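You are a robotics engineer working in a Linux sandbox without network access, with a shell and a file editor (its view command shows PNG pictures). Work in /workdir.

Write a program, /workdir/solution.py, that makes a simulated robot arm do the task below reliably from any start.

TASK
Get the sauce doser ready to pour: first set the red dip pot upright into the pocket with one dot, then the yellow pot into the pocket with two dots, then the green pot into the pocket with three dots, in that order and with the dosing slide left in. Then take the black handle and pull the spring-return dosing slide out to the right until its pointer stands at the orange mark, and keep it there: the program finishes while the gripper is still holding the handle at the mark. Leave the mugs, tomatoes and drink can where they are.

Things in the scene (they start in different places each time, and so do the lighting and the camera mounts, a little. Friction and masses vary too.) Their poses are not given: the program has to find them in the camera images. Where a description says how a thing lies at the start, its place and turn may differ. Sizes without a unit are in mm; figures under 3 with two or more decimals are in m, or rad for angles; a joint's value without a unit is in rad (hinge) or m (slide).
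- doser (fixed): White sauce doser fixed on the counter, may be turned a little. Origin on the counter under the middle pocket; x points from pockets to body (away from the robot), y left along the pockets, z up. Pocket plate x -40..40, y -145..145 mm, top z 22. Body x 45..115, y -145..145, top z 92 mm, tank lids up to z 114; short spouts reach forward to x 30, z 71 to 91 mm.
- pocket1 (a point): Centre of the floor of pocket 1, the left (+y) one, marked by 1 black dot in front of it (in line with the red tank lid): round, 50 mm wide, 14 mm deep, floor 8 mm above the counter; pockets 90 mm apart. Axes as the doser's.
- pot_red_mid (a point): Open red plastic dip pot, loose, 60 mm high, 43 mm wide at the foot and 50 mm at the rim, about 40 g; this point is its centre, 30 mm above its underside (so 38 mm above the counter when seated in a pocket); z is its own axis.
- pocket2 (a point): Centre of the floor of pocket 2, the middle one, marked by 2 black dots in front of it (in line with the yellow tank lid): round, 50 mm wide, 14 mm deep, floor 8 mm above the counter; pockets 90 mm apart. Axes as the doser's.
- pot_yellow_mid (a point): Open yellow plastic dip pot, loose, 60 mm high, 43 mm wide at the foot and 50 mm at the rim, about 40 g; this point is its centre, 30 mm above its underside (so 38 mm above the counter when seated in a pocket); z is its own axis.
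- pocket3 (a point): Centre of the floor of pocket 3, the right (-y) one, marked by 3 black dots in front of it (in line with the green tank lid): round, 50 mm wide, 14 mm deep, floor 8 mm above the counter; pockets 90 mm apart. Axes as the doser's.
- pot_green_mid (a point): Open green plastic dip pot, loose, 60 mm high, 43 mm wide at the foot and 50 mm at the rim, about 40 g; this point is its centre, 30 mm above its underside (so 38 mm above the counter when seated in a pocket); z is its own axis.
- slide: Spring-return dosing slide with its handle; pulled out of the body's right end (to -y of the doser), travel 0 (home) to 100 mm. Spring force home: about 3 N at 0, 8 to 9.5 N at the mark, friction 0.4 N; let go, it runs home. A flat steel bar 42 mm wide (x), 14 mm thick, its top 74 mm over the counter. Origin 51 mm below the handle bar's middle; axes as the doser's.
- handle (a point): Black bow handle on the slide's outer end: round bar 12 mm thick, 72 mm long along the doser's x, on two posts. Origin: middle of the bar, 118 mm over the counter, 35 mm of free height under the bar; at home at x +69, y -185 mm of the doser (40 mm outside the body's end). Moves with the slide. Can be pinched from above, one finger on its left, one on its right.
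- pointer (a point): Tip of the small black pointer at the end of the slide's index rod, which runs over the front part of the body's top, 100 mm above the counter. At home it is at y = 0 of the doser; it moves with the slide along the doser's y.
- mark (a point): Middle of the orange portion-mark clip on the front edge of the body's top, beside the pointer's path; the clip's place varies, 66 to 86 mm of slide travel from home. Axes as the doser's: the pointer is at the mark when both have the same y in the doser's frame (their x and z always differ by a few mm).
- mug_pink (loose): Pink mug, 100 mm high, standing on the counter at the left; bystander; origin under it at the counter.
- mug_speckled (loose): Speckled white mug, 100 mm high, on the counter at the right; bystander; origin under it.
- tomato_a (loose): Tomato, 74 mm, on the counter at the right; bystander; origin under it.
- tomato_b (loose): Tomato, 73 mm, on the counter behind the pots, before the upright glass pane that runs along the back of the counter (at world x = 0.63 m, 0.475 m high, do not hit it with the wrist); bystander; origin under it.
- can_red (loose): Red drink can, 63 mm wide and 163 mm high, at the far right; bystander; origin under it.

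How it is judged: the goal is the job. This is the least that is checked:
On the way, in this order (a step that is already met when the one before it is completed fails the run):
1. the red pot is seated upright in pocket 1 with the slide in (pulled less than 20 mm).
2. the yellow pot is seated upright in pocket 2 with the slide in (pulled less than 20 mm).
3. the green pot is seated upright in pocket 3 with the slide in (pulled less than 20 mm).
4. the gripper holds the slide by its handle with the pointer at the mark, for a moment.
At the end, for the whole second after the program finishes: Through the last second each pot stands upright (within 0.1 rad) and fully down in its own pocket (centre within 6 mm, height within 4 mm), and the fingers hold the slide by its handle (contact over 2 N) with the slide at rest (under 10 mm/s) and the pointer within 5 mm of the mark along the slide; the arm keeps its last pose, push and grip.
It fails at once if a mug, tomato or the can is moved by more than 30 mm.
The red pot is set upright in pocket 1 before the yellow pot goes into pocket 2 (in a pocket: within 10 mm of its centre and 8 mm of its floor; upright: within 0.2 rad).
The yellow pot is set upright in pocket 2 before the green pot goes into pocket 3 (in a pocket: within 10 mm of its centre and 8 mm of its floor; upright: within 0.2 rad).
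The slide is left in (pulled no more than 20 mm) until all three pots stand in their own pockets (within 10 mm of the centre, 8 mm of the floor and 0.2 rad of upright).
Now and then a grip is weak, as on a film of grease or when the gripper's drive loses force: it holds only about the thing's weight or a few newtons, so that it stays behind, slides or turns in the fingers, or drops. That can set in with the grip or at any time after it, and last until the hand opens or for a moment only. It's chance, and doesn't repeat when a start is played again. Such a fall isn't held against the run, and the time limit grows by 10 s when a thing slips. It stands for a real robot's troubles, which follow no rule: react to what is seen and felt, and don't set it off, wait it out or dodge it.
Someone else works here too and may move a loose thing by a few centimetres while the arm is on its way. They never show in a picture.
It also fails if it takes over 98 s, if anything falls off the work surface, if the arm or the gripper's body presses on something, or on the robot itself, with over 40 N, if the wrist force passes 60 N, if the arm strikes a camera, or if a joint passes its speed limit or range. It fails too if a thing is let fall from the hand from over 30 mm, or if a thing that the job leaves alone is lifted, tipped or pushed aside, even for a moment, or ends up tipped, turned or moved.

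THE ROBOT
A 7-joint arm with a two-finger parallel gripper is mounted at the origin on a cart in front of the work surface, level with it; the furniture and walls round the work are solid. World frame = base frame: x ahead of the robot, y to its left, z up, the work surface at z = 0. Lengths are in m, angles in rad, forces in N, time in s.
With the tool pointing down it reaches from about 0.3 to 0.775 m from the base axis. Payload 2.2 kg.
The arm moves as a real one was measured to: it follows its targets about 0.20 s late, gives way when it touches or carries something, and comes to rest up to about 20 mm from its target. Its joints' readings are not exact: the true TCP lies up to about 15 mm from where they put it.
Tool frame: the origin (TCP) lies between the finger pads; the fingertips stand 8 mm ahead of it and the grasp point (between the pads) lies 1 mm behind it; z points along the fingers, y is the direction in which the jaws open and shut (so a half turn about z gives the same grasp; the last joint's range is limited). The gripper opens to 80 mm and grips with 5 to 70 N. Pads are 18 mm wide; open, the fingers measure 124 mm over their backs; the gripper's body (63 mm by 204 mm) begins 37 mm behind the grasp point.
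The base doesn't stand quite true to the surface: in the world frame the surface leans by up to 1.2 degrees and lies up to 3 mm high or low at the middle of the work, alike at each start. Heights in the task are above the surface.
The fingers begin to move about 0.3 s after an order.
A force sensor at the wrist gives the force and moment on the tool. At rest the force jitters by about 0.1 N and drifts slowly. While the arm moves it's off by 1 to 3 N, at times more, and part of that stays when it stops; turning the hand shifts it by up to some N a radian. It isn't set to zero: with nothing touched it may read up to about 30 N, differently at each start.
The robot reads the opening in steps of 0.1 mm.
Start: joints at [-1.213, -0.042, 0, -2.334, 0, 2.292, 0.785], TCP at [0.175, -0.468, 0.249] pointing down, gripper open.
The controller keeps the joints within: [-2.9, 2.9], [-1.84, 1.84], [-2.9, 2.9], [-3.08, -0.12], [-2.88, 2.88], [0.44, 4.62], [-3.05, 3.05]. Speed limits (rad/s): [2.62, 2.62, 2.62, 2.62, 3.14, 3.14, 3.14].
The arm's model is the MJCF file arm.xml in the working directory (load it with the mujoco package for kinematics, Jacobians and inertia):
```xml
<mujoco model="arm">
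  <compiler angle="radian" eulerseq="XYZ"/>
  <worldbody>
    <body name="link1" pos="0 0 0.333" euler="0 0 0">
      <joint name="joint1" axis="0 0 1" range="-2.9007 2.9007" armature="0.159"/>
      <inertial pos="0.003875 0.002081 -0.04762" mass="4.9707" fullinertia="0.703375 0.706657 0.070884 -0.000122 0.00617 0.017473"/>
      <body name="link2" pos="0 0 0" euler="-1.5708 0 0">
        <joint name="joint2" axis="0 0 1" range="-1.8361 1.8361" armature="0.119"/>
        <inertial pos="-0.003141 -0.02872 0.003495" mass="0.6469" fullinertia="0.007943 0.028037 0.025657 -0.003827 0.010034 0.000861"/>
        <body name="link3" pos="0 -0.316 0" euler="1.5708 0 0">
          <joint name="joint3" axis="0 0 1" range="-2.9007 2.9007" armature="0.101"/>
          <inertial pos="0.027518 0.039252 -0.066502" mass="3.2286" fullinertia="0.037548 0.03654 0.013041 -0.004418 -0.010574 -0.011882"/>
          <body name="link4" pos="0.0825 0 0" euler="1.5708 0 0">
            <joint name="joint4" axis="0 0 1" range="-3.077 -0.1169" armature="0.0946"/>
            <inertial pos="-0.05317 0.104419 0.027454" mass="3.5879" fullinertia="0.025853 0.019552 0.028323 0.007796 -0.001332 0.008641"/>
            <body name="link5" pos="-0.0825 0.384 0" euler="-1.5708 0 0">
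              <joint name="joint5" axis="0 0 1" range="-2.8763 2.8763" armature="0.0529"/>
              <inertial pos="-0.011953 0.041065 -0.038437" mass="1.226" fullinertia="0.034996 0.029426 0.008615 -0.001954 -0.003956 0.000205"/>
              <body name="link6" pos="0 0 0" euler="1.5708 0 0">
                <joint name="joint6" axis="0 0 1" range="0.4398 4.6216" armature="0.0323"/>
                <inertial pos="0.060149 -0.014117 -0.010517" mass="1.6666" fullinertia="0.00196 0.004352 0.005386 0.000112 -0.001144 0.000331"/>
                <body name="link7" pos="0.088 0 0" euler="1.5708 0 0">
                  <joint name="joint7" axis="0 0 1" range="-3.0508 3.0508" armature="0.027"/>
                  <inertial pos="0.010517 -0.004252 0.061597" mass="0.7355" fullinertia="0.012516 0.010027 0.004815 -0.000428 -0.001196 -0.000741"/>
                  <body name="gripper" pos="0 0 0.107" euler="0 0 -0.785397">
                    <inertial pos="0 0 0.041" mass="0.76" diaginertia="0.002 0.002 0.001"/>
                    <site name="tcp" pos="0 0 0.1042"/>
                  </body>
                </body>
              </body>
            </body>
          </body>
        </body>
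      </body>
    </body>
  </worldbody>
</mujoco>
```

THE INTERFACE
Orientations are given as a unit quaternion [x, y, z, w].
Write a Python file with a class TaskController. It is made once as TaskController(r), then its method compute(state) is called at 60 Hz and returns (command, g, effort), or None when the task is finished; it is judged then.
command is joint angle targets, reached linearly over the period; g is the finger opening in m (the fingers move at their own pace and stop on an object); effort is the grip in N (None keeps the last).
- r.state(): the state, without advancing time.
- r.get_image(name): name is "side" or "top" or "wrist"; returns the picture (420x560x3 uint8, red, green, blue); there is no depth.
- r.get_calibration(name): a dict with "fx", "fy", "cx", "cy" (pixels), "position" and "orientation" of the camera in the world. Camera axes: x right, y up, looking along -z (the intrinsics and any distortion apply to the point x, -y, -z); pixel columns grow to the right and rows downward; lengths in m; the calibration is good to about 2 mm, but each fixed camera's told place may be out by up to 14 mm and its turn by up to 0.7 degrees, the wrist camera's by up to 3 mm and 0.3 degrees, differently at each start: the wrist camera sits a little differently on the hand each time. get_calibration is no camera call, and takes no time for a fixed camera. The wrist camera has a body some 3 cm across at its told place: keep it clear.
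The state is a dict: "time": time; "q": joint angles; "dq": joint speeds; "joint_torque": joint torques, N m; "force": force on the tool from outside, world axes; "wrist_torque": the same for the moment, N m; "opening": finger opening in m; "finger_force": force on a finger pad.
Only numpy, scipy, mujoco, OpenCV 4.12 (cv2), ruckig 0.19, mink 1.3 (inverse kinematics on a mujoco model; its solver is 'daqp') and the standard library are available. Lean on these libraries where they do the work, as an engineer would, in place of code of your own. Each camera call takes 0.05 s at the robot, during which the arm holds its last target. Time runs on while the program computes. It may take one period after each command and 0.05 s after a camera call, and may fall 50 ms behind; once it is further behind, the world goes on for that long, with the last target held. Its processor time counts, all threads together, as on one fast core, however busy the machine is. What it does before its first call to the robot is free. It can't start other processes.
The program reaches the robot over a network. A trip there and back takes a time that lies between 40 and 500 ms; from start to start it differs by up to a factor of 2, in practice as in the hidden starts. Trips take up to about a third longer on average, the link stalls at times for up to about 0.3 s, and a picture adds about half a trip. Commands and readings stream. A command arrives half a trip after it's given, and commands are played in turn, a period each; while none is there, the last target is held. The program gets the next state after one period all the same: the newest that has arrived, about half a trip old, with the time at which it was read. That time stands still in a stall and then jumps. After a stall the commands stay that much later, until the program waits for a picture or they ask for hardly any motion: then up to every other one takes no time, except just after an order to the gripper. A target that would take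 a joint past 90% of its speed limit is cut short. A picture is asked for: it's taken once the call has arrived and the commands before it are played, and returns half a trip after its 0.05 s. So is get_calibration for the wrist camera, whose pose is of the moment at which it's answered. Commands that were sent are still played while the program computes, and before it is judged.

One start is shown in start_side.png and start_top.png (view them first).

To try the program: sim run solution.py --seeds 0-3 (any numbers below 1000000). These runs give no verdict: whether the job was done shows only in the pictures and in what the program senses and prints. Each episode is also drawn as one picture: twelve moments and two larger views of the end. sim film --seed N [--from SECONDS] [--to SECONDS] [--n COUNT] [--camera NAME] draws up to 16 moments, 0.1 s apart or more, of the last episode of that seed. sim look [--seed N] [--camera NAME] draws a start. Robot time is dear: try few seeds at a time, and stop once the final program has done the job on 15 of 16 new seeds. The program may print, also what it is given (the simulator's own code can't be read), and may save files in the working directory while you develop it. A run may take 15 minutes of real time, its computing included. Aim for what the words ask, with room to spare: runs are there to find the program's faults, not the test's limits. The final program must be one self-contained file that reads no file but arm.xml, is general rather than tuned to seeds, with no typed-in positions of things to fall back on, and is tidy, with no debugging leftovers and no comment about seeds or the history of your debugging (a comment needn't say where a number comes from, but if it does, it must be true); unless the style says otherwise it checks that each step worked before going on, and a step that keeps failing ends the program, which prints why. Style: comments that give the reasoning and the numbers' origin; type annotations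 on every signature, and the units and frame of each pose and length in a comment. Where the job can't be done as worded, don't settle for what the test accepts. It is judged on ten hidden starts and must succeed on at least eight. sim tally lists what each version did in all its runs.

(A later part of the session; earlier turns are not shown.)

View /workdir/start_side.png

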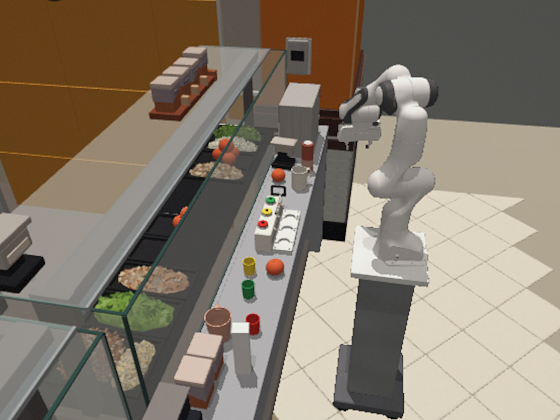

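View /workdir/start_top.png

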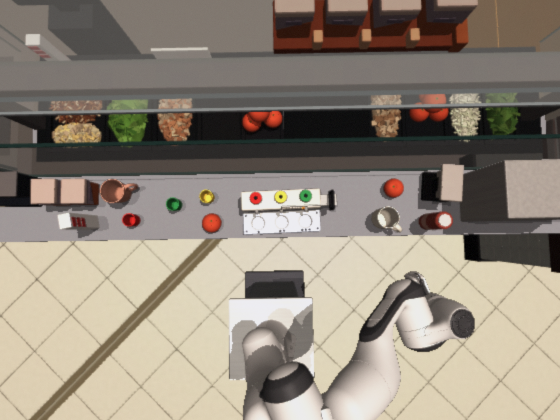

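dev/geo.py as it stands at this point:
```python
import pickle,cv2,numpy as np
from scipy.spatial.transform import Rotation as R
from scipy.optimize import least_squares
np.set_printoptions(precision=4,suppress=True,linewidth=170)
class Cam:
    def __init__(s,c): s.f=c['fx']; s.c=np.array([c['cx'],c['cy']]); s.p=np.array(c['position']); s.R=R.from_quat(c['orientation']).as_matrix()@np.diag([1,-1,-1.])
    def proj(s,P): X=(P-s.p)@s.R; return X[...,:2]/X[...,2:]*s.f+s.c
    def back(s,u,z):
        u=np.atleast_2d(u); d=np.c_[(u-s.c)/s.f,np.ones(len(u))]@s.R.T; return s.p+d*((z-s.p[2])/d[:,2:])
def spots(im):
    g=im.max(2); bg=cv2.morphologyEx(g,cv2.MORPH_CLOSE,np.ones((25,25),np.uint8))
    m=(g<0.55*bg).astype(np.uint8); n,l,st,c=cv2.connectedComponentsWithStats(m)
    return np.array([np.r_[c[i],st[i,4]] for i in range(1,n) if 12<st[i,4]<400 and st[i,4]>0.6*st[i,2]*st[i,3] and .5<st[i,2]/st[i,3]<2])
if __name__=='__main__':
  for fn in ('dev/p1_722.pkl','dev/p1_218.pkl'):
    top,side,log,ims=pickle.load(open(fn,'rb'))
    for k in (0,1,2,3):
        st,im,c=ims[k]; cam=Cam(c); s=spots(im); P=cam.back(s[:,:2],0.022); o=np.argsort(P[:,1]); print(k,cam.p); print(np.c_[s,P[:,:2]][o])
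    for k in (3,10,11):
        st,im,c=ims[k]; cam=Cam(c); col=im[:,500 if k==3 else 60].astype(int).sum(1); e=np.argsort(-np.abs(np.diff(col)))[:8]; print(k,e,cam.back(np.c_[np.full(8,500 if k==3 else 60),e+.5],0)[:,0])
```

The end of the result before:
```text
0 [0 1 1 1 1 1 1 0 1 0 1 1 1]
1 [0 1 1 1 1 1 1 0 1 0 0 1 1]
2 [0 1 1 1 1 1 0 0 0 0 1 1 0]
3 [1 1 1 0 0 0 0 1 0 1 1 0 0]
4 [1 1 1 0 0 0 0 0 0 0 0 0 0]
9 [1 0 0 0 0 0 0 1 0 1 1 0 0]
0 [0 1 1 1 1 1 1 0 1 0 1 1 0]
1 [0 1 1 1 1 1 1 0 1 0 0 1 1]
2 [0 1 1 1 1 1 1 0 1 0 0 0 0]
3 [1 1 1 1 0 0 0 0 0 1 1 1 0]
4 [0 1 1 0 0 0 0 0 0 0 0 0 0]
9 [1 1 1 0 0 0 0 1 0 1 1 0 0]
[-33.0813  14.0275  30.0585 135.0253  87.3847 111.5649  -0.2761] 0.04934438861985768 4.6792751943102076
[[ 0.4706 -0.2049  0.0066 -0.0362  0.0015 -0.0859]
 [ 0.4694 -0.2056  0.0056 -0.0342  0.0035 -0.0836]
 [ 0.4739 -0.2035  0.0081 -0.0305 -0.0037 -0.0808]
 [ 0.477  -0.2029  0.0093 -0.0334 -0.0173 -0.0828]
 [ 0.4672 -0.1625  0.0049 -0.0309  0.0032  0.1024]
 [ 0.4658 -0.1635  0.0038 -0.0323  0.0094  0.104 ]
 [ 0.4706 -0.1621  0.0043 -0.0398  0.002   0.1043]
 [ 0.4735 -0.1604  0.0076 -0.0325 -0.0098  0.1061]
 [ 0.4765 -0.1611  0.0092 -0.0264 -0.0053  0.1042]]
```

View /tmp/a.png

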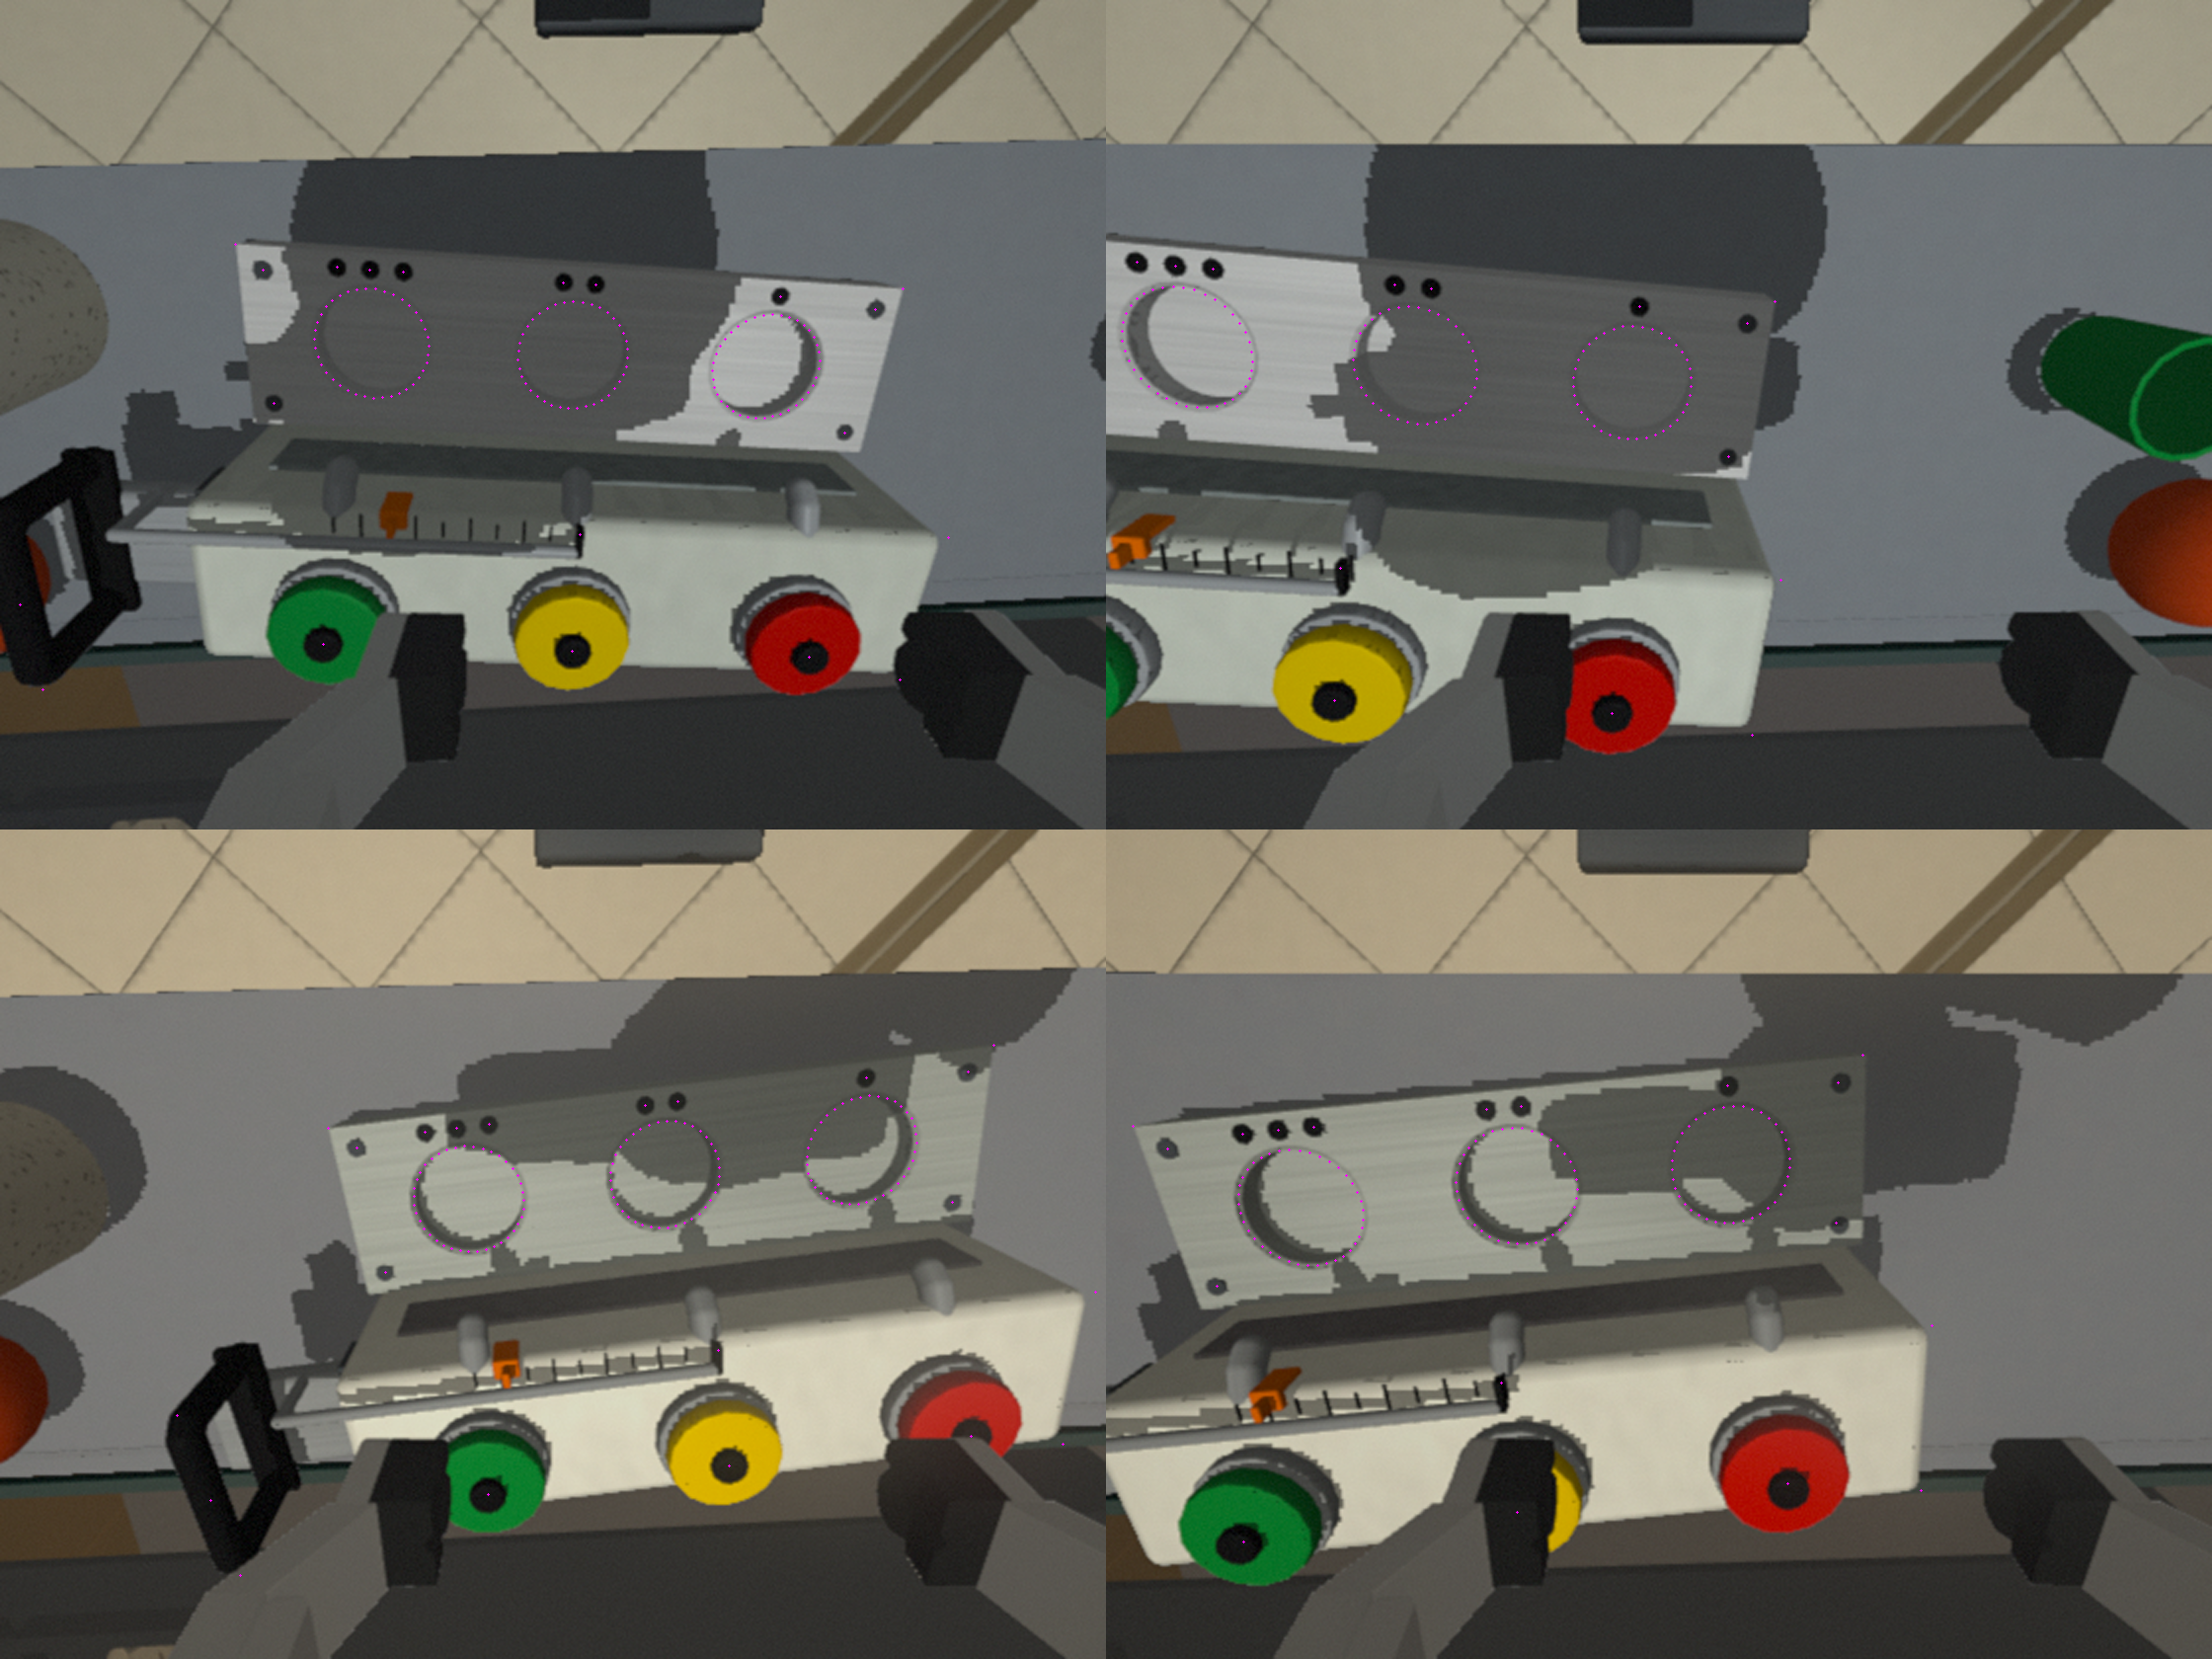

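```bash
cd /workdir; cat > dev/arm_part.py <<'E'
from __future__ import annotations
import cv2, mink, mujoco, numpy as np, ruckig
from scipy.spatial.transform import Rotation
DT=1/60
JOINT_OFFSET=np.zeros(7)
JOINT_K=np.array([40,30,50,25,35,25,10.]); FLANGE_K=np.array([400]*3+[15.]*3)
JOINT_D=np.array([5.6,9,7,7,4.5,2.6,1.5]); FLANGE_D=np.array([37]*3+[2.]*3)
FRICTION=np.array([.81,.6,.75,.65,.81,.62,.365]); FRICTION_LOAD=np.array([0,.016,0,.009,0,0,0]); BIAS=np.array([.27,-.3,.26,.11,.02,.14,0]); LOAD=3.3
DOWN=np.diag([1,-1,-1.])
def hand(pose): return Rotation.from_euler('ZYX',pose[3:6]).as_matrix()@DOWN
class Arm:
    def __init__(s):
        s.m=mujoco.MjModel.from_xml_path('arm.xml'); s.d=mujoco.MjData(s.m); s.cfg=mink.Configuration(s.m)
        s.task=mink.FrameTask('tcp','site',1.0,0.3); s.post=mink.PostureTask(s.m,cost=[0,0,.1,0,0,0,0]); s.lim=[mink.ConfigurationLimit(s.m,min_distance_from_limits=.06)]
        s.sign=np.zeros(7); s.dq=np.zeros(7)
    def fk(s,q):
        s.d.qpos[:]=q+JOINT_OFFSET; mujoco.mj_kinematics(s.m,s.d); return s.d.site_xpos[0].copy(),s.d.site_xmat[0].reshape(3,3).copy()
    def start(s,q):
        p,R=s.fk(q); s.cfg.update(q+JOINT_OFFSET); return np.r_[p,Rotation.from_matrix(R@DOWN).as_euler('ZYX'),s.cfg.q[2]]
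    def cmd(s,pose):
        q0=s.cfg.q
        s.task.set_target(mink.SE3.from_rotation_and_translation(mink.SO3.from_matrix(hand(pose)),pose[:3])); s.post.set_target(np.eye(7)[2]*pose[6])
        for _ in range(2): s.cfg.integrate_inplace(mink.solve_ik(s.cfg,[s.task,s.post],DT,'daqp',1e-8,limits=s.lim),DT)
        q=s.cfg.q; dq=(q-q0)/DT; ddq=(dq-s.dq)/DT; s.dq=dq
        s.sign=np.clip(s.sign+np.clip((q-q0)/2e-4,-.3,.3),-1,1)
        d=s.d; d.qpos[:]=q; mujoco.mj_forward(s.m,d); J=np.zeros((6,7)); mujoco.mj_jacBody(s.m,d,J[:3],J[3:],s.m.body('gripper').id)
        K=np.diag(JOINT_K)+J.T@(FLANGE_K[:,None]*J); Ma=np.zeros(7); mujoco.mj_mulM(s.m,d,Ma,ddq)
        tau=.8*(JOINT_D*dq+J.T@(FLANGE_D*(J@dq))+Ma)+.95*s.sign*(FRICTION+FRICTION_LOAD*np.abs(d.qfrc_bias))+BIAS+LOAD*J[2]
        return q-JOINT_OFFSET+np.linalg.solve(K,tau)
E
cat dev/arm_part.py > dev/p3.py; cat >> dev/p3.py <<'E'
import pickle
class TaskController:
    def __init__(s,r):
        s.arm=Arm(); s.r=r; np.set_printoptions(precision=3,suppress=True,linewidth=200); s.log=[]; s.ims=[]; s.g=s.run(); s.o=0.08
        s.otg=ruckig.Ruckig(7,DT); s.inp=ruckig.InputParameter(7); s.out=ruckig.OutputParameter(7)
        s.inp.max_velocity=[.35,.35,.3,1.5,1,1,1]; s.inp.max_acceleration=[1,1,1,4,3,3,3]; s.inp.max_jerk=[5,5,5,20,15,15,15]; s.inp.synchronization=ruckig.Synchronization.Phase
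    def move(s,g):
        s.inp.target_position=list(g)
        while True:
            res=s.otg.update(s.inp,s.out); s.out.pass_to_input(s.inp); s.pose=np.array(s.out.new_position); yield
            if res==ruckig.Result.Finished: break
    def run(s):
        r=s.r
        top=(r.get_calibration('top'),r.get_image('top')); side=(r.get_calibration('side'),r.get_image('side'))
        s.pose=s.arm.start(s.st['q']); s.inp.current_position=list(s.pose); pi=np.pi
        W=[(.40,-.25,.26,2.0,0,0,0),(.48,-.25,.22,pi,0,0,.4),(.48,-.12,.22,pi,0,0,0),(.485,-.12,.22,pi,0,0,0),(.485,-.117,.217,pi,0,0,0),(.46,-.1,.16,pi,0,0,0),(.46,.02,.16,pi,0,0,0),(.46,0,.3,pi,0,0,0),(.46,-.1,.26,pi,.3,0,0),(.46,-.1,.26,pi,0,.3,-.4),(.46,0.0,.26,pi,0,-.3,.4),(.42,0.03,.24,pi/2,0,0,0),(.44,-.12,.24,pi/2,0,0,-.4),(.42,-.08,.27,0,0,0,0),(.36,-.0,.22,0.3,0,0,.3),(.42,-.0,.26,-1.2,0,0,0),(.42,0.15,.3,-1.2,0,0,0)]
        for w in W:
            t0=s.st['time']
            yield from s.move(w); t1=s.st['time']
            for i in range(60):
                yield
                if i>12 and np.abs(s.st['dq']).max()<.008: break
            t2=s.st['time']
            im=r.get_image('wrist'); st=r.state(); s.ims.append((st,im,r.get_calibration('wrist')))
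            print('%.2f %.2f'%(t1-t0,t2-t1),(s.arm.fk(st['q'])[0]-w[:3])*1000,(st['q']+JOINT_OFFSET-s.arm.cfg.q)*1000,s.arm.sign)
        pickle.dump((top,side,s.log,s.ims),open('dev/p3_%d.pkl'%int(abs(s.log[0][0]['force'][0])*100),'wb'))
    def compute(s,st):
        s.st=st
        if next(s.g,True): return None
        q=s.arm.cmd(s.pose); s.log.append((st,q,s.arm.cfg.q)); return q,s.o,None
E
sim run dev/p3.py --seeds 3-5; ls dev
```

```text
seed 3: ran (30.64 s, 0.18 s of it while the program computed)
  peaks (forces smoothed over 0.04 s; joint_speed as a share of its limit): {'wrist_N': 1.61, 'joint_speed': 0.63}; upsets: ['pot_red was moved 25 mm at 6.5 s']
  printed:
    3.08 0.23 [ 0.566  0.977 -0.257] [ 2.228  0.194  0.101 -0.583  0.305  0.99   1.687] [ 1.     1.    -0.499  1.     1.    -1.    -1.   ]
    1.65 0.25 [ 0.528  1.051 -0.428] [ 1.75   1.326  0.136  0.715  1.291 -0.81   1.106] [-1.  1.  1.  1. -1.  1. -1.]
    1.27 0.29 [-0.118  0.795 -0.074] [ 1.613 -0.169  0.08  -0.095 -1.118 -1.348  2.267] [ 1.    -1.    -1.    -1.     0.606  1.     1.   ]
    0.65 0.23 [ 0.37   0.566 -0.196] [ 1.41   1.164  0.057  1.004 -1.119 -0.356  0.527] [ 1.     1.    -1.     1.     0.606 -1.     1.   ]
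    0.59 0.22 [ 0.043  0.357 -0.37 ] [ 0.845  1.209  0.056  0.823 -1.117 -1.216 -0.017] [ 1.     1.    -1.    -1.     0.606  1.     1.   ]
    1.03 0.22 [ 0.112  0.518 -0.945] [ 1.173  2.843  0.058  1.114 -1.119 -0.219  0.212] [ 1.     1.    -1.    -1.     0.593  1.     1.   ]
    1.25 0.23 [0.307 0.902 0.108] [ 2.749  0.878 -0.708  1.838 -1.117 -1.872  1.876] [ 1.     1.    -1.     1.     0.592 -0.764  1.   ]
    1.31 0.23 [-0.327  0.438  0.783] [ 2.215 -2.562 -0.999 -0.743 -1.123 -0.679  1.275] [-1.    -1.    -1.     1.     0.616 -1.    -1.   ]
    1.21 0.24 [-0.681  0.168 -1.112] [ 0.718  1.362 -1.068  0.105  1.503 -3.675 -2.252] [-1.  1. -1. -1.  1.  1. -1.]
    1.29 0.38 [-0.088  1.307 -0.177] [ 1.789 -0.808  0.259 -1.168  2.22   0.725  1.032] [ 1.  1. -1.  1. -1. -1.  1.]
    1.66 0.21 [-0.113  0.455 -0.126] [ 0.843 -1.125  1.063 -1.542 -1.237  2.489  0.558] [-1.  1.  1.  1.  1. -1. -1.]
    1.97 0.23 [ 0.068  0.552 -0.049] [ 0.694  0.4    0.843  0.24  -0.776  0.21  -0.093] [ 1.     1.    -1.    -0.878 -1.    -1.     1.   ]
    1.31 0.23 [ 0.422  0.536 -0.362] [ 1.34   1.675  0.427  0.658 -1.104  0.601  0.152] [ 1.  1. -1.  1.  1. -1. -1.]
    1.96 0.24 [-0.142  0.708 -0.352] [ 0.966  0.141  1.108 -0.663 -1.645 -0.023  0.413] [-1. -1.  1. -1.  1. -1.  1.]
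    1.19 0.29 [-0.735  0.663  0.037] [-0.062 -2.714  2.716 -1.652  0.593 -1.348  1.624] [-1. -1.  1. -1.  1.  1. -1.]
    1.88 0.23 [-0.221  0.719 -0.362] [ 0.848  0.531  0.915 -0.239  0.141 -0.408 -0.473] [ 1.  1. -1.  1. -1. -1.  1.]
    1.31 0.24 [-0.386  0.581 -0.583] [ 1.815  0.926 -0.356 -0.374  0.14  -0.008  0.962] [ 1.     1.    -1.     1.    -0.996 -1.     1.   ]
seed 4: ran (30.57 s)
  peaks (forces smoothed over 0.04 s; joint_speed as a share of its limit): {'wrist_N': 1.61, 'joint_speed': 0.63}
  printed:
    3.08 0.30 [ 0.565  0.976 -0.257] [ 2.227  0.192  0.098 -0.584  0.305  0.992  1.634] [ 1.     1.    -0.506  1.     1.    -1.    -1.   ]
    1.67 0.40 [ 0.55   1.036 -0.443] [ 1.729  1.416  0.147  0.772  1.284 -0.754  1.128] [-1.  1.  1.  1. -1.  1. -1.]
    1.26 0.25 [-0.136  0.745 -0.068] [ 1.179 -0.2    0.401 -0.118 -1.081 -1.346  1.713] [ 1.    -1.    -1.    -1.     0.606  1.     1.   ]
    0.63 0.24 [ 0.052  0.638 -0.324] [ 1.046  0.513  0.401 -0.208 -1.079  0.21   0.325] [ 1.     1.    -1.     1.     0.606 -1.     1.   ]
    0.62 0.22 [ 0.073  0.513 -0.354] [ 0.813  1.151  0.4    0.789 -1.078 -1.211  0.2  ] [ 1.     1.    -1.    -1.     0.606  1.     1.   ]
    1.03 0.22 [ 0.123  0.571 -0.952] [ 0.942  2.86   0.394  1.113 -1.079 -0.205  0.253] [ 1.     1.    -1.    -1.     0.593  1.     1.   ]
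    1.25 0.22 [0.165 0.862 0.138] [ 2.396  0.446 -0.436  1.363 -1.076 -1.809  1.731] [ 1.     1.    -1.     1.     0.592 -0.764  1.   ]
    1.31 0.23 [-0.325  0.47   0.783] [ 2.046 -2.558 -0.762 -0.738 -1.082 -0.678  1.305] [-1.    -1.    -1.     1.     0.616 -1.    -1.   ]
    1.18 0.23 [-0.692  0.254 -1.094] [ 0.897  1.232 -1.076  0.024  1.503 -3.708 -2.097] [-1.  1. -1. -1.  1.  1. -1.]
    1.27 0.22 [-0.025  1.197 -0.408] [ 1.408  0.012  0.372 -0.968  2.465  1.082  0.811] [ 1.  1. -1.  1. -1. -1.  1.]
    1.73 0.23 [-0.116  0.444 -0.127] [ 0.831 -1.126  1.053 -1.543 -1.261  2.48   0.548] [-1.  1.  1.  1.  1. -1. -1.]
    1.95 0.26 [-0.185  0.552 -0.179] [ 0.828 -0.188  0.759 -0.774 -0.845  0.768 -0.257] [ 1.  1. -1.  1. -1. -1.  1.]
    1.30 0.28 [ 0.545  0.766 -0.466] [ 1.44   2.193  0.424  0.917  1.45   0.648 -1.151] [ 1.     1.    -1.     1.    -0.975 -1.    -1.   ]
    1.95 0.23 [-0.132  0.708 -0.359] [ 0.983  0.188  1.096 -0.636 -1.646 -0.007  0.433] [-1. -1.  1. -1.  1. -1.  1.]
    1.18 0.31 [-0.74   0.656  0.011] [-0.188 -2.648  2.849 -1.65   0.584 -1.333  1.634] [-1. -1.  1. -1.  1.  1. -1.]
    1.89 0.25 [-0.218  0.717 -0.37 ] [ 0.861  0.557  0.899 -0.237  0.13  -0.387 -0.558] [ 1.  1. -1.  1. -1. -1.  1.]
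    1.29 0.23 [-0.391  0.612 -0.605] [ 1.962  0.987 -0.437 -0.37   0.133  0.022  0.946] [ 1.     1.    -1.     1.    -0.996 -1.     1.   ]
seed 5: ran (29.06 s)
  peaks (forces smoothed over 0.04 s; joint_speed as a share of its limit): {'wrist_N': 1.58, 'joint_speed': 0.64}
  printed:
    3.21 0.26 [ 0.564  0.972 -0.255] [ 2.222  0.192  0.098 -0.58   0.299  0.989  1.743] [ 1.     1.    -0.503  1.     1.    -1.    -1.   ]
    1.55 0.24 [ 0.523  1.036 -0.426] [ 1.753  1.328  0.102  0.724  1.317 -0.814  1.201] [-1.  1.  1.  1. -1.  1. -1.]
    1.19 0.23 [-0.117  0.778 -0.077] [ 1.749 -0.151 -0.093 -0.081 -1.107 -1.344  2.168] [ 1.    -1.    -1.    -1.     0.606  1.     1.   ]
    0.55 0.26 [ 0.01   0.524 -0.327] [ 1.3    0.432 -0.092 -0.351 -1.099  0.395  0.254] [ 1.     1.    -1.     1.     0.606 -1.     1.   ]
    0.51 0.22 [ 0.048  0.425 -0.311] [ 1.138  1.043 -0.103  0.773 -1.104 -1.254  0.13 ] [ 1.     1.    -1.    -1.     0.606  1.     1.   ]
    0.96 0.24 [ 0.113  0.5   -0.973] [ 1.301  2.926 -0.105  1.13  -1.1   -0.165  0.186] [ 1.     1.    -1.    -1.     0.593  1.     1.   ]
    1.20 0.23 [0.306 0.914 0.11 ] [ 2.836  0.873 -0.771  1.839 -1.104 -1.878  1.841] [ 1.     1.    -1.     1.     0.592 -0.764  1.   ]
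    1.22 0.23 [-0.291  0.454  0.546] [ 2.302 -2.064 -1.06  -0.839 -1.105 -0.271  1.289] [-1.    -1.    -1.     1.     0.616 -1.    -1.   ]
    1.09 0.22 [-0.69   0.193 -1.107] [ 0.843  1.314 -1.152  0.077  1.498 -3.709 -2.205] [-1.  1. -1. -1.  1.  1. -1.]
    1.19 0.24 [-0.014  1.2   -0.411] [ 1.402  0.041  0.38  -0.953  2.477  1.118  0.81 ] [ 1.  1. -1.  1. -1. -1.  1.]
    1.66 0.23 [-0.115  0.44  -0.127] [ 0.831 -1.125  1.044 -1.542 -1.262  2.484  0.55 ] [-1.  1.  1.  1.  1. -1. -1.]
    1.85 0.24 [-0.188  0.556 -0.184] [ 0.81  -0.183  0.773 -0.78  -0.778  0.771 -0.283] [ 1.  1. -1.  1. -1. -1.  1.]
    1.22 0.23 [ 0.546  0.75  -0.467] [ 1.346  2.217  0.503  0.935  1.395  0.644 -0.903] [ 1.     1.    -1.     1.    -0.975 -1.    -1.   ]
    1.86 0.23 [-0.127  0.659 -0.4  ] [ 1.063  0.297  0.892 -0.646 -1.663  0.11   0.329] [-1. -1.  1. -1.  1. -1.  1.]
    1.09 0.33 [-0.698  0.685 -0.051] [-0.171 -2.279  2.875 -1.508  0.581 -1.234  1.672] [-1. -1.  1. -1.  1.  1. -1.]
    1.82 0.22 [-0.22   0.721 -0.368] [ 0.868  0.549  0.902 -0.236  0.13  -0.403 -0.482] [ 1.  1. -1.  1. -1. -1.  1.]
    1.22 0.23 [-0.385  0.579 -0.585] [ 1.813  0.93  -0.357 -0.376  0.129 -0.008  0.964] [ 1.     1.    -1.     1.    -0.996 -1.     1.   ]
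seed 3 drawn, picture: /workdir/pics/film_8_3.png
seed 4 drawn, picture: /workdir/pics/film_8_4.png
seed 5 drawn, picture: /workdir/pics/film_8_5.png
3 run
arm_part.py
geo.py
geo2.py
id.py
id2.py
p0.pkl
p0.py
p1.py
p1_218.pkl
p1_722.pkl
p2.pkl
p2.py
p3.py
p3_1635.pkl
p3_336.pkl
p3_662.pkl
plot.py
tops
```

```bash
cd /workdir; cat > dev/cal.py <<'E'
from geo import *
import mujoco,glob
m=mujoco.MjModel.from_xml_path('arm.xml'); d=mujoco.MjData(m)
def fk(q):
    d.qpos[:]=q; mujoco.mj_kinematics(m,d); return d.site_xpos[0].copy(),d.site_xmat[0].reshape(3,3).copy()
def grav(q):
    d.qpos[:]=q; mujoco.mj_forward(m,d); return d.qfrc_bias.copy()
M=np.array([[-.033,y,.022] for y in (.09,.007,-.007,-.076,-.09,-.104)]+[[a*.03,b*.135,.022] for a in(-1,1) for b in(-1,1)]+[[.0874,y,.1116] for y in(.09,0,-.09)])
eps=[]
for fn in sorted(glob.glob('dev/p[13]_*.pkl')):
    top,side,log,ims=pickle.load(open(fn,'rb')); ob=[]
    tc=Cam(top[0]); h=cv2.cvtColor(top[1],cv2.COLOR_RGB2HSV); 
    def blobs(lo,hi):
        k=cv2.inRange(h,(lo,90,50),(hi,255,255)); n,l,st,c=cv2.connectedComponentsWithStats(k); P=tc.back(c[1:],.11)[st[1:,4]>50]; P=P[(P[:,0]>.4)&(P[:,0]<.63)]; return P[np.argmin(P[:,1])]
    y,g=blobs(20,32),blobs(60,72); v=y-g; yaw=np.arctan2(-v[0],v[1]); Rm=R.from_euler('z',yaw); P=y-Rm.apply(M[11]); P[2]=0; Ptop=P.copy()
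    for k,(st,im,c) in enumerate(ims):
        cam=Cam(c); s=spots(im)
        if len(s)<4: continue
        s=s[:,:2]; best=None
        for i in range(6):
          for u in s:
            t=cam.back(u,.028)[0]-Rm.apply(M[i])
            if np.abs(t-P).max()>.04: continue
            D=np.linalg.norm(cam.proj(Rm.apply(M)+t)[:,None]-s,axis=2); sc=np.exp(-D.min(1)/4).sum()
            if best is None or sc>best[0]: best=sc,t,D
        if best is None: continue
        _,t,D=best; x0=np.r_[t,0,0,yaw]; x=x0
        for thr in (8,6,4,1.2):
            ok=D.min(1)<thr*np.r_[[1]*10,[1.5]*3]; U=s[D.argmin(1)[ok]]
            f=lambda x:cam.proj(R.from_rotvec(x[3:]).apply(M)+x[:3])
            x=least_squares(lambda x:np.r_[(f(x)[ok]-U).ravel(),(x-x0)*10],x,loss='soft_l1',f_scale=.3).x
            D=np.linalg.norm(f(x)[:,None]-s,axis=2)
        if ok.sum()>=5:
            p,Rt=fk(st['q']); ob.append((st['q'],np.where(ok)[0],U,cam,grav(st['q'])))
            mount=(Rt.T@(cam.p-p),Rt.T@cam.R)
    print(fn,len(ob),Ptop,yaw,mount[0]); eps.append((ob,np.r_[P[:2],yaw],mount))
def solve(E,flex=False):
    def res(x,raw=False):
        off=np.r_[0,x[:6]]; out=[]; pri=[x[:6]*5,x[9:16]*(5 if flex else 1e5)]
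        for (ob,_,(mp,mR)),e in zip(E,x[16:].reshape(-1,9)):
            W=(R.from_rotvec([x[7],x[8],0])*R.from_euler('z',e[2])).apply(M)+np.r_[e[:2],x[6]+x[7]*e[1]-x[8]*(e[0]-.47)]
            for q,i,U,cam,G in ob:
                p,Rt=fk(q+off+x[9:16]*G/30); cam.p=p+Rt@(mp+e[3:6]); cam.R=Rt@R.from_rotvec(e[6:]).as_matrix()@mR; out.append((cam.proj(W[i])-U).ravel())
            pri+=[e[3:6]/.002*.3,e[6:]/.003*.3]
        return np.concatenate(out+([] if raw else pri))
    s=least_squares(res,np.r_[np.zeros(16),np.concatenate([np.r_[e[1],np.zeros(6)] for e in E])],loss='soft_l1',f_scale=.5,x_scale='jac')
    print('off',s.x[:6]*1000,'z,tilt',s.x[6:9]*1000,'flex',s.x[9:16]*1000,'rms',res(s.x,True).std()); print(s.x[16:].reshape(-1,9)*1000)
for e in eps[2:]: solve([e])
print('all'); solve(eps); solve(eps,True)
E
python dev/cal.py
```

```text
dev/p1_218.pkl 10 [ 0.4541 -0.1299  0.    ] 0.0883808015403975 [ 0.0795 -0.0238 -0.0848]
dev/p1_722.pkl 10 [ 0.4726 -0.1906  0.    ] -0.10821671077310038 [ 0.0795 -0.0238 -0.0848]
dev/p3_1635.pkl 16 [ 0.4507 -0.0182  0.    ] -0.0848227545719818 [ 0.0795 -0.0238 -0.0848]
dev/p3_336.pkl 16 [ 0.4356 -0.1011  0.    ] -0.047821764276774634 [ 0.0795 -0.0238 -0.0848]
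dev/p3_662.pkl 16 [ 0.4485 -0.1406  0.    ] 0.015283758935222023 [ 0.0795 -0.0238 -0.0848]
off [ 2.844   5.6852 -7.57   30.2314 -0.2586 -0.0756] z,tilt [-2.0614 -6.2972  7.6902] flex [-0. -0.  0. -0. -0. -0. -0.] rms 0.18842859400635295
[[461.3588 -24.1728 -84.4799  -1.1769   0.0093  -2.1154  -0.4244   1.7294   0.0575]]
off [ 3.1117  6.1779 -7.7521 29.7873  0.0261 -4.8692] z,tilt [-2.5087 -6.6695  9.2389] flex [ 0. -0. -0. -0. -0. -0. -0.] rms 0.16610465962363657
[[ 437.0647 -103.2756  -42.9883   -2.4589   -0.5954   -0.854     1.1514   -0.0472    0.1981]]
off [ 3.4257  5.7413 -7.9858 29.6057  0.625  -2.6   ] z,tilt [-2.452  -6.2533  8.2854] flex [-0. -0. -0. -0.  0. -0. -0.] rms 0.23495742100547048
[[ 446.657  -130.8747   15.7342   -1.1534   -0.3418    1.6574   -1.9783    1.8659    0.1126]]
all
off [ 3.182   5.9833 -7.735  29.8957  0.0947 -1.7573] z,tilt [-2.3351 -6.5325  8.379 ] flex [-0.     -0.0002 -0.     -0.      0.     -0.     -0.    ] rms 0.19605074626397748
[[ 463.9792 -149.4235   89.4988    0.1025    1.9737    0.9898   -0.897     2.127     1.2856]
 [ 466.3022 -194.0447  -97.4178    0.8541   -1.2615    1.6286   -3.2539    0.9322    0.6969]
 [ 461.2662  -24.1342  -84.1911   -1.1933    0.0787   -2.0359   -0.5994    1.9282    1.9026]
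 [ 437.0932 -103.3285  -43.1724   -2.5316   -0.8046   -0.9914    1.229    -0.1006   -2.9636]
 [ 446.7065 -130.7135   15.8736   -1.0896   -0.3651    1.6619   -1.7823    1.5967   -0.9124]]
off [ 1.4341  6.4608 -6.7652 30.8233  1.3532 -1.7972] z,tilt [-2.1608 -6.3602  8.3638] flex [ -0.      -1.8126  -4.3672  -1.7819 -29.834  -17.1813   2.6906] rms 0.1872705982405979
[[ 464.023  -149.0437   89.908     0.1762    2.0937    0.923    -0.5876    1.8333    1.0065]
 [ 466.3175 -193.67    -97.2482    0.8006   -1.2135    1.4984   -3.2831    1.2346    0.677 ]
 [ 461.2808  -23.8637  -84.0735   -1.1971    0.0658   -2.1213   -0.5555    1.8807    2.0144]
 [ 437.1129 -103.0568  -43.092    -2.5832   -0.7866   -1.0978    1.4124    0.0238   -2.8819]
 [ 446.7244 -130.4385   15.8967   -1.1371   -0.3532    1.5489   -1.6298    1.7253   -0.7932]]
```

```bash
cd /workdir; cat > dev/geo3.py <<'E'
from geo import *
import mujoco
m=mujoco.MjModel.from_xml_path('arm.xml'); d=mujoco.MjData(m)
off=np.array([0,3.2,6,-7.7,29.9,.1,-1.8])/1000
def fk(q):
    d.qpos[:]=q; mujoco.mj_kinematics(m,d); return d.site_xpos[0].copy(),d.site_xmat[0].reshape(3,3).copy()
T=R.from_rotvec([-.0065,.0084,0]).as_matrix(); o=np.array([.47,0,-.0023])
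def cc(st,c,e):
    cam=Cam(c); p,Rt=fk(st['q']); mp,mR=Rt.T@(cam.p-p),Rt.T@cam.R; p,Rt=fk(st['q']+off)
    cam.p=T.T@(p+Rt@(mp+e[:3])-o)+[.47,0,0]; cam.R=T.T@Rt@R.from_rotvec(e[3:]).as_matrix()@mR; return cam
top,side,log,ims=pickle.load(open('dev/p1_722.pkl','rb')); e=np.array([.85,-1.26,1.63,-3.25,.93,.7])/1000
out=[]
for k in (10,11,12,13):
    st,im,c=ims[k]; cam=cc(st,c,e); im=cv2.resize(im[:,:,::-1],None,fx=1.7,fy=1.7,interpolation=cv2.INTER_CUBIC)
    for x in (.38,.63): 
        for v in cam.proj(np.array([[x,y,0] for y in np.linspace(0.1,.7,60)])): cv2.circle(im,tuple(np.round(v*1.7+.35).astype(int)),1,(255,0,255),-1)
    out.append(im)
cv2.imwrite('/tmp/a.png',np.vstack([np.hstack(out[:2]),np.hstack(out[2:])]))
E
python dev/geo3.py
```

View /tmp/a.png

View /workdir/pics/film_8_3.png

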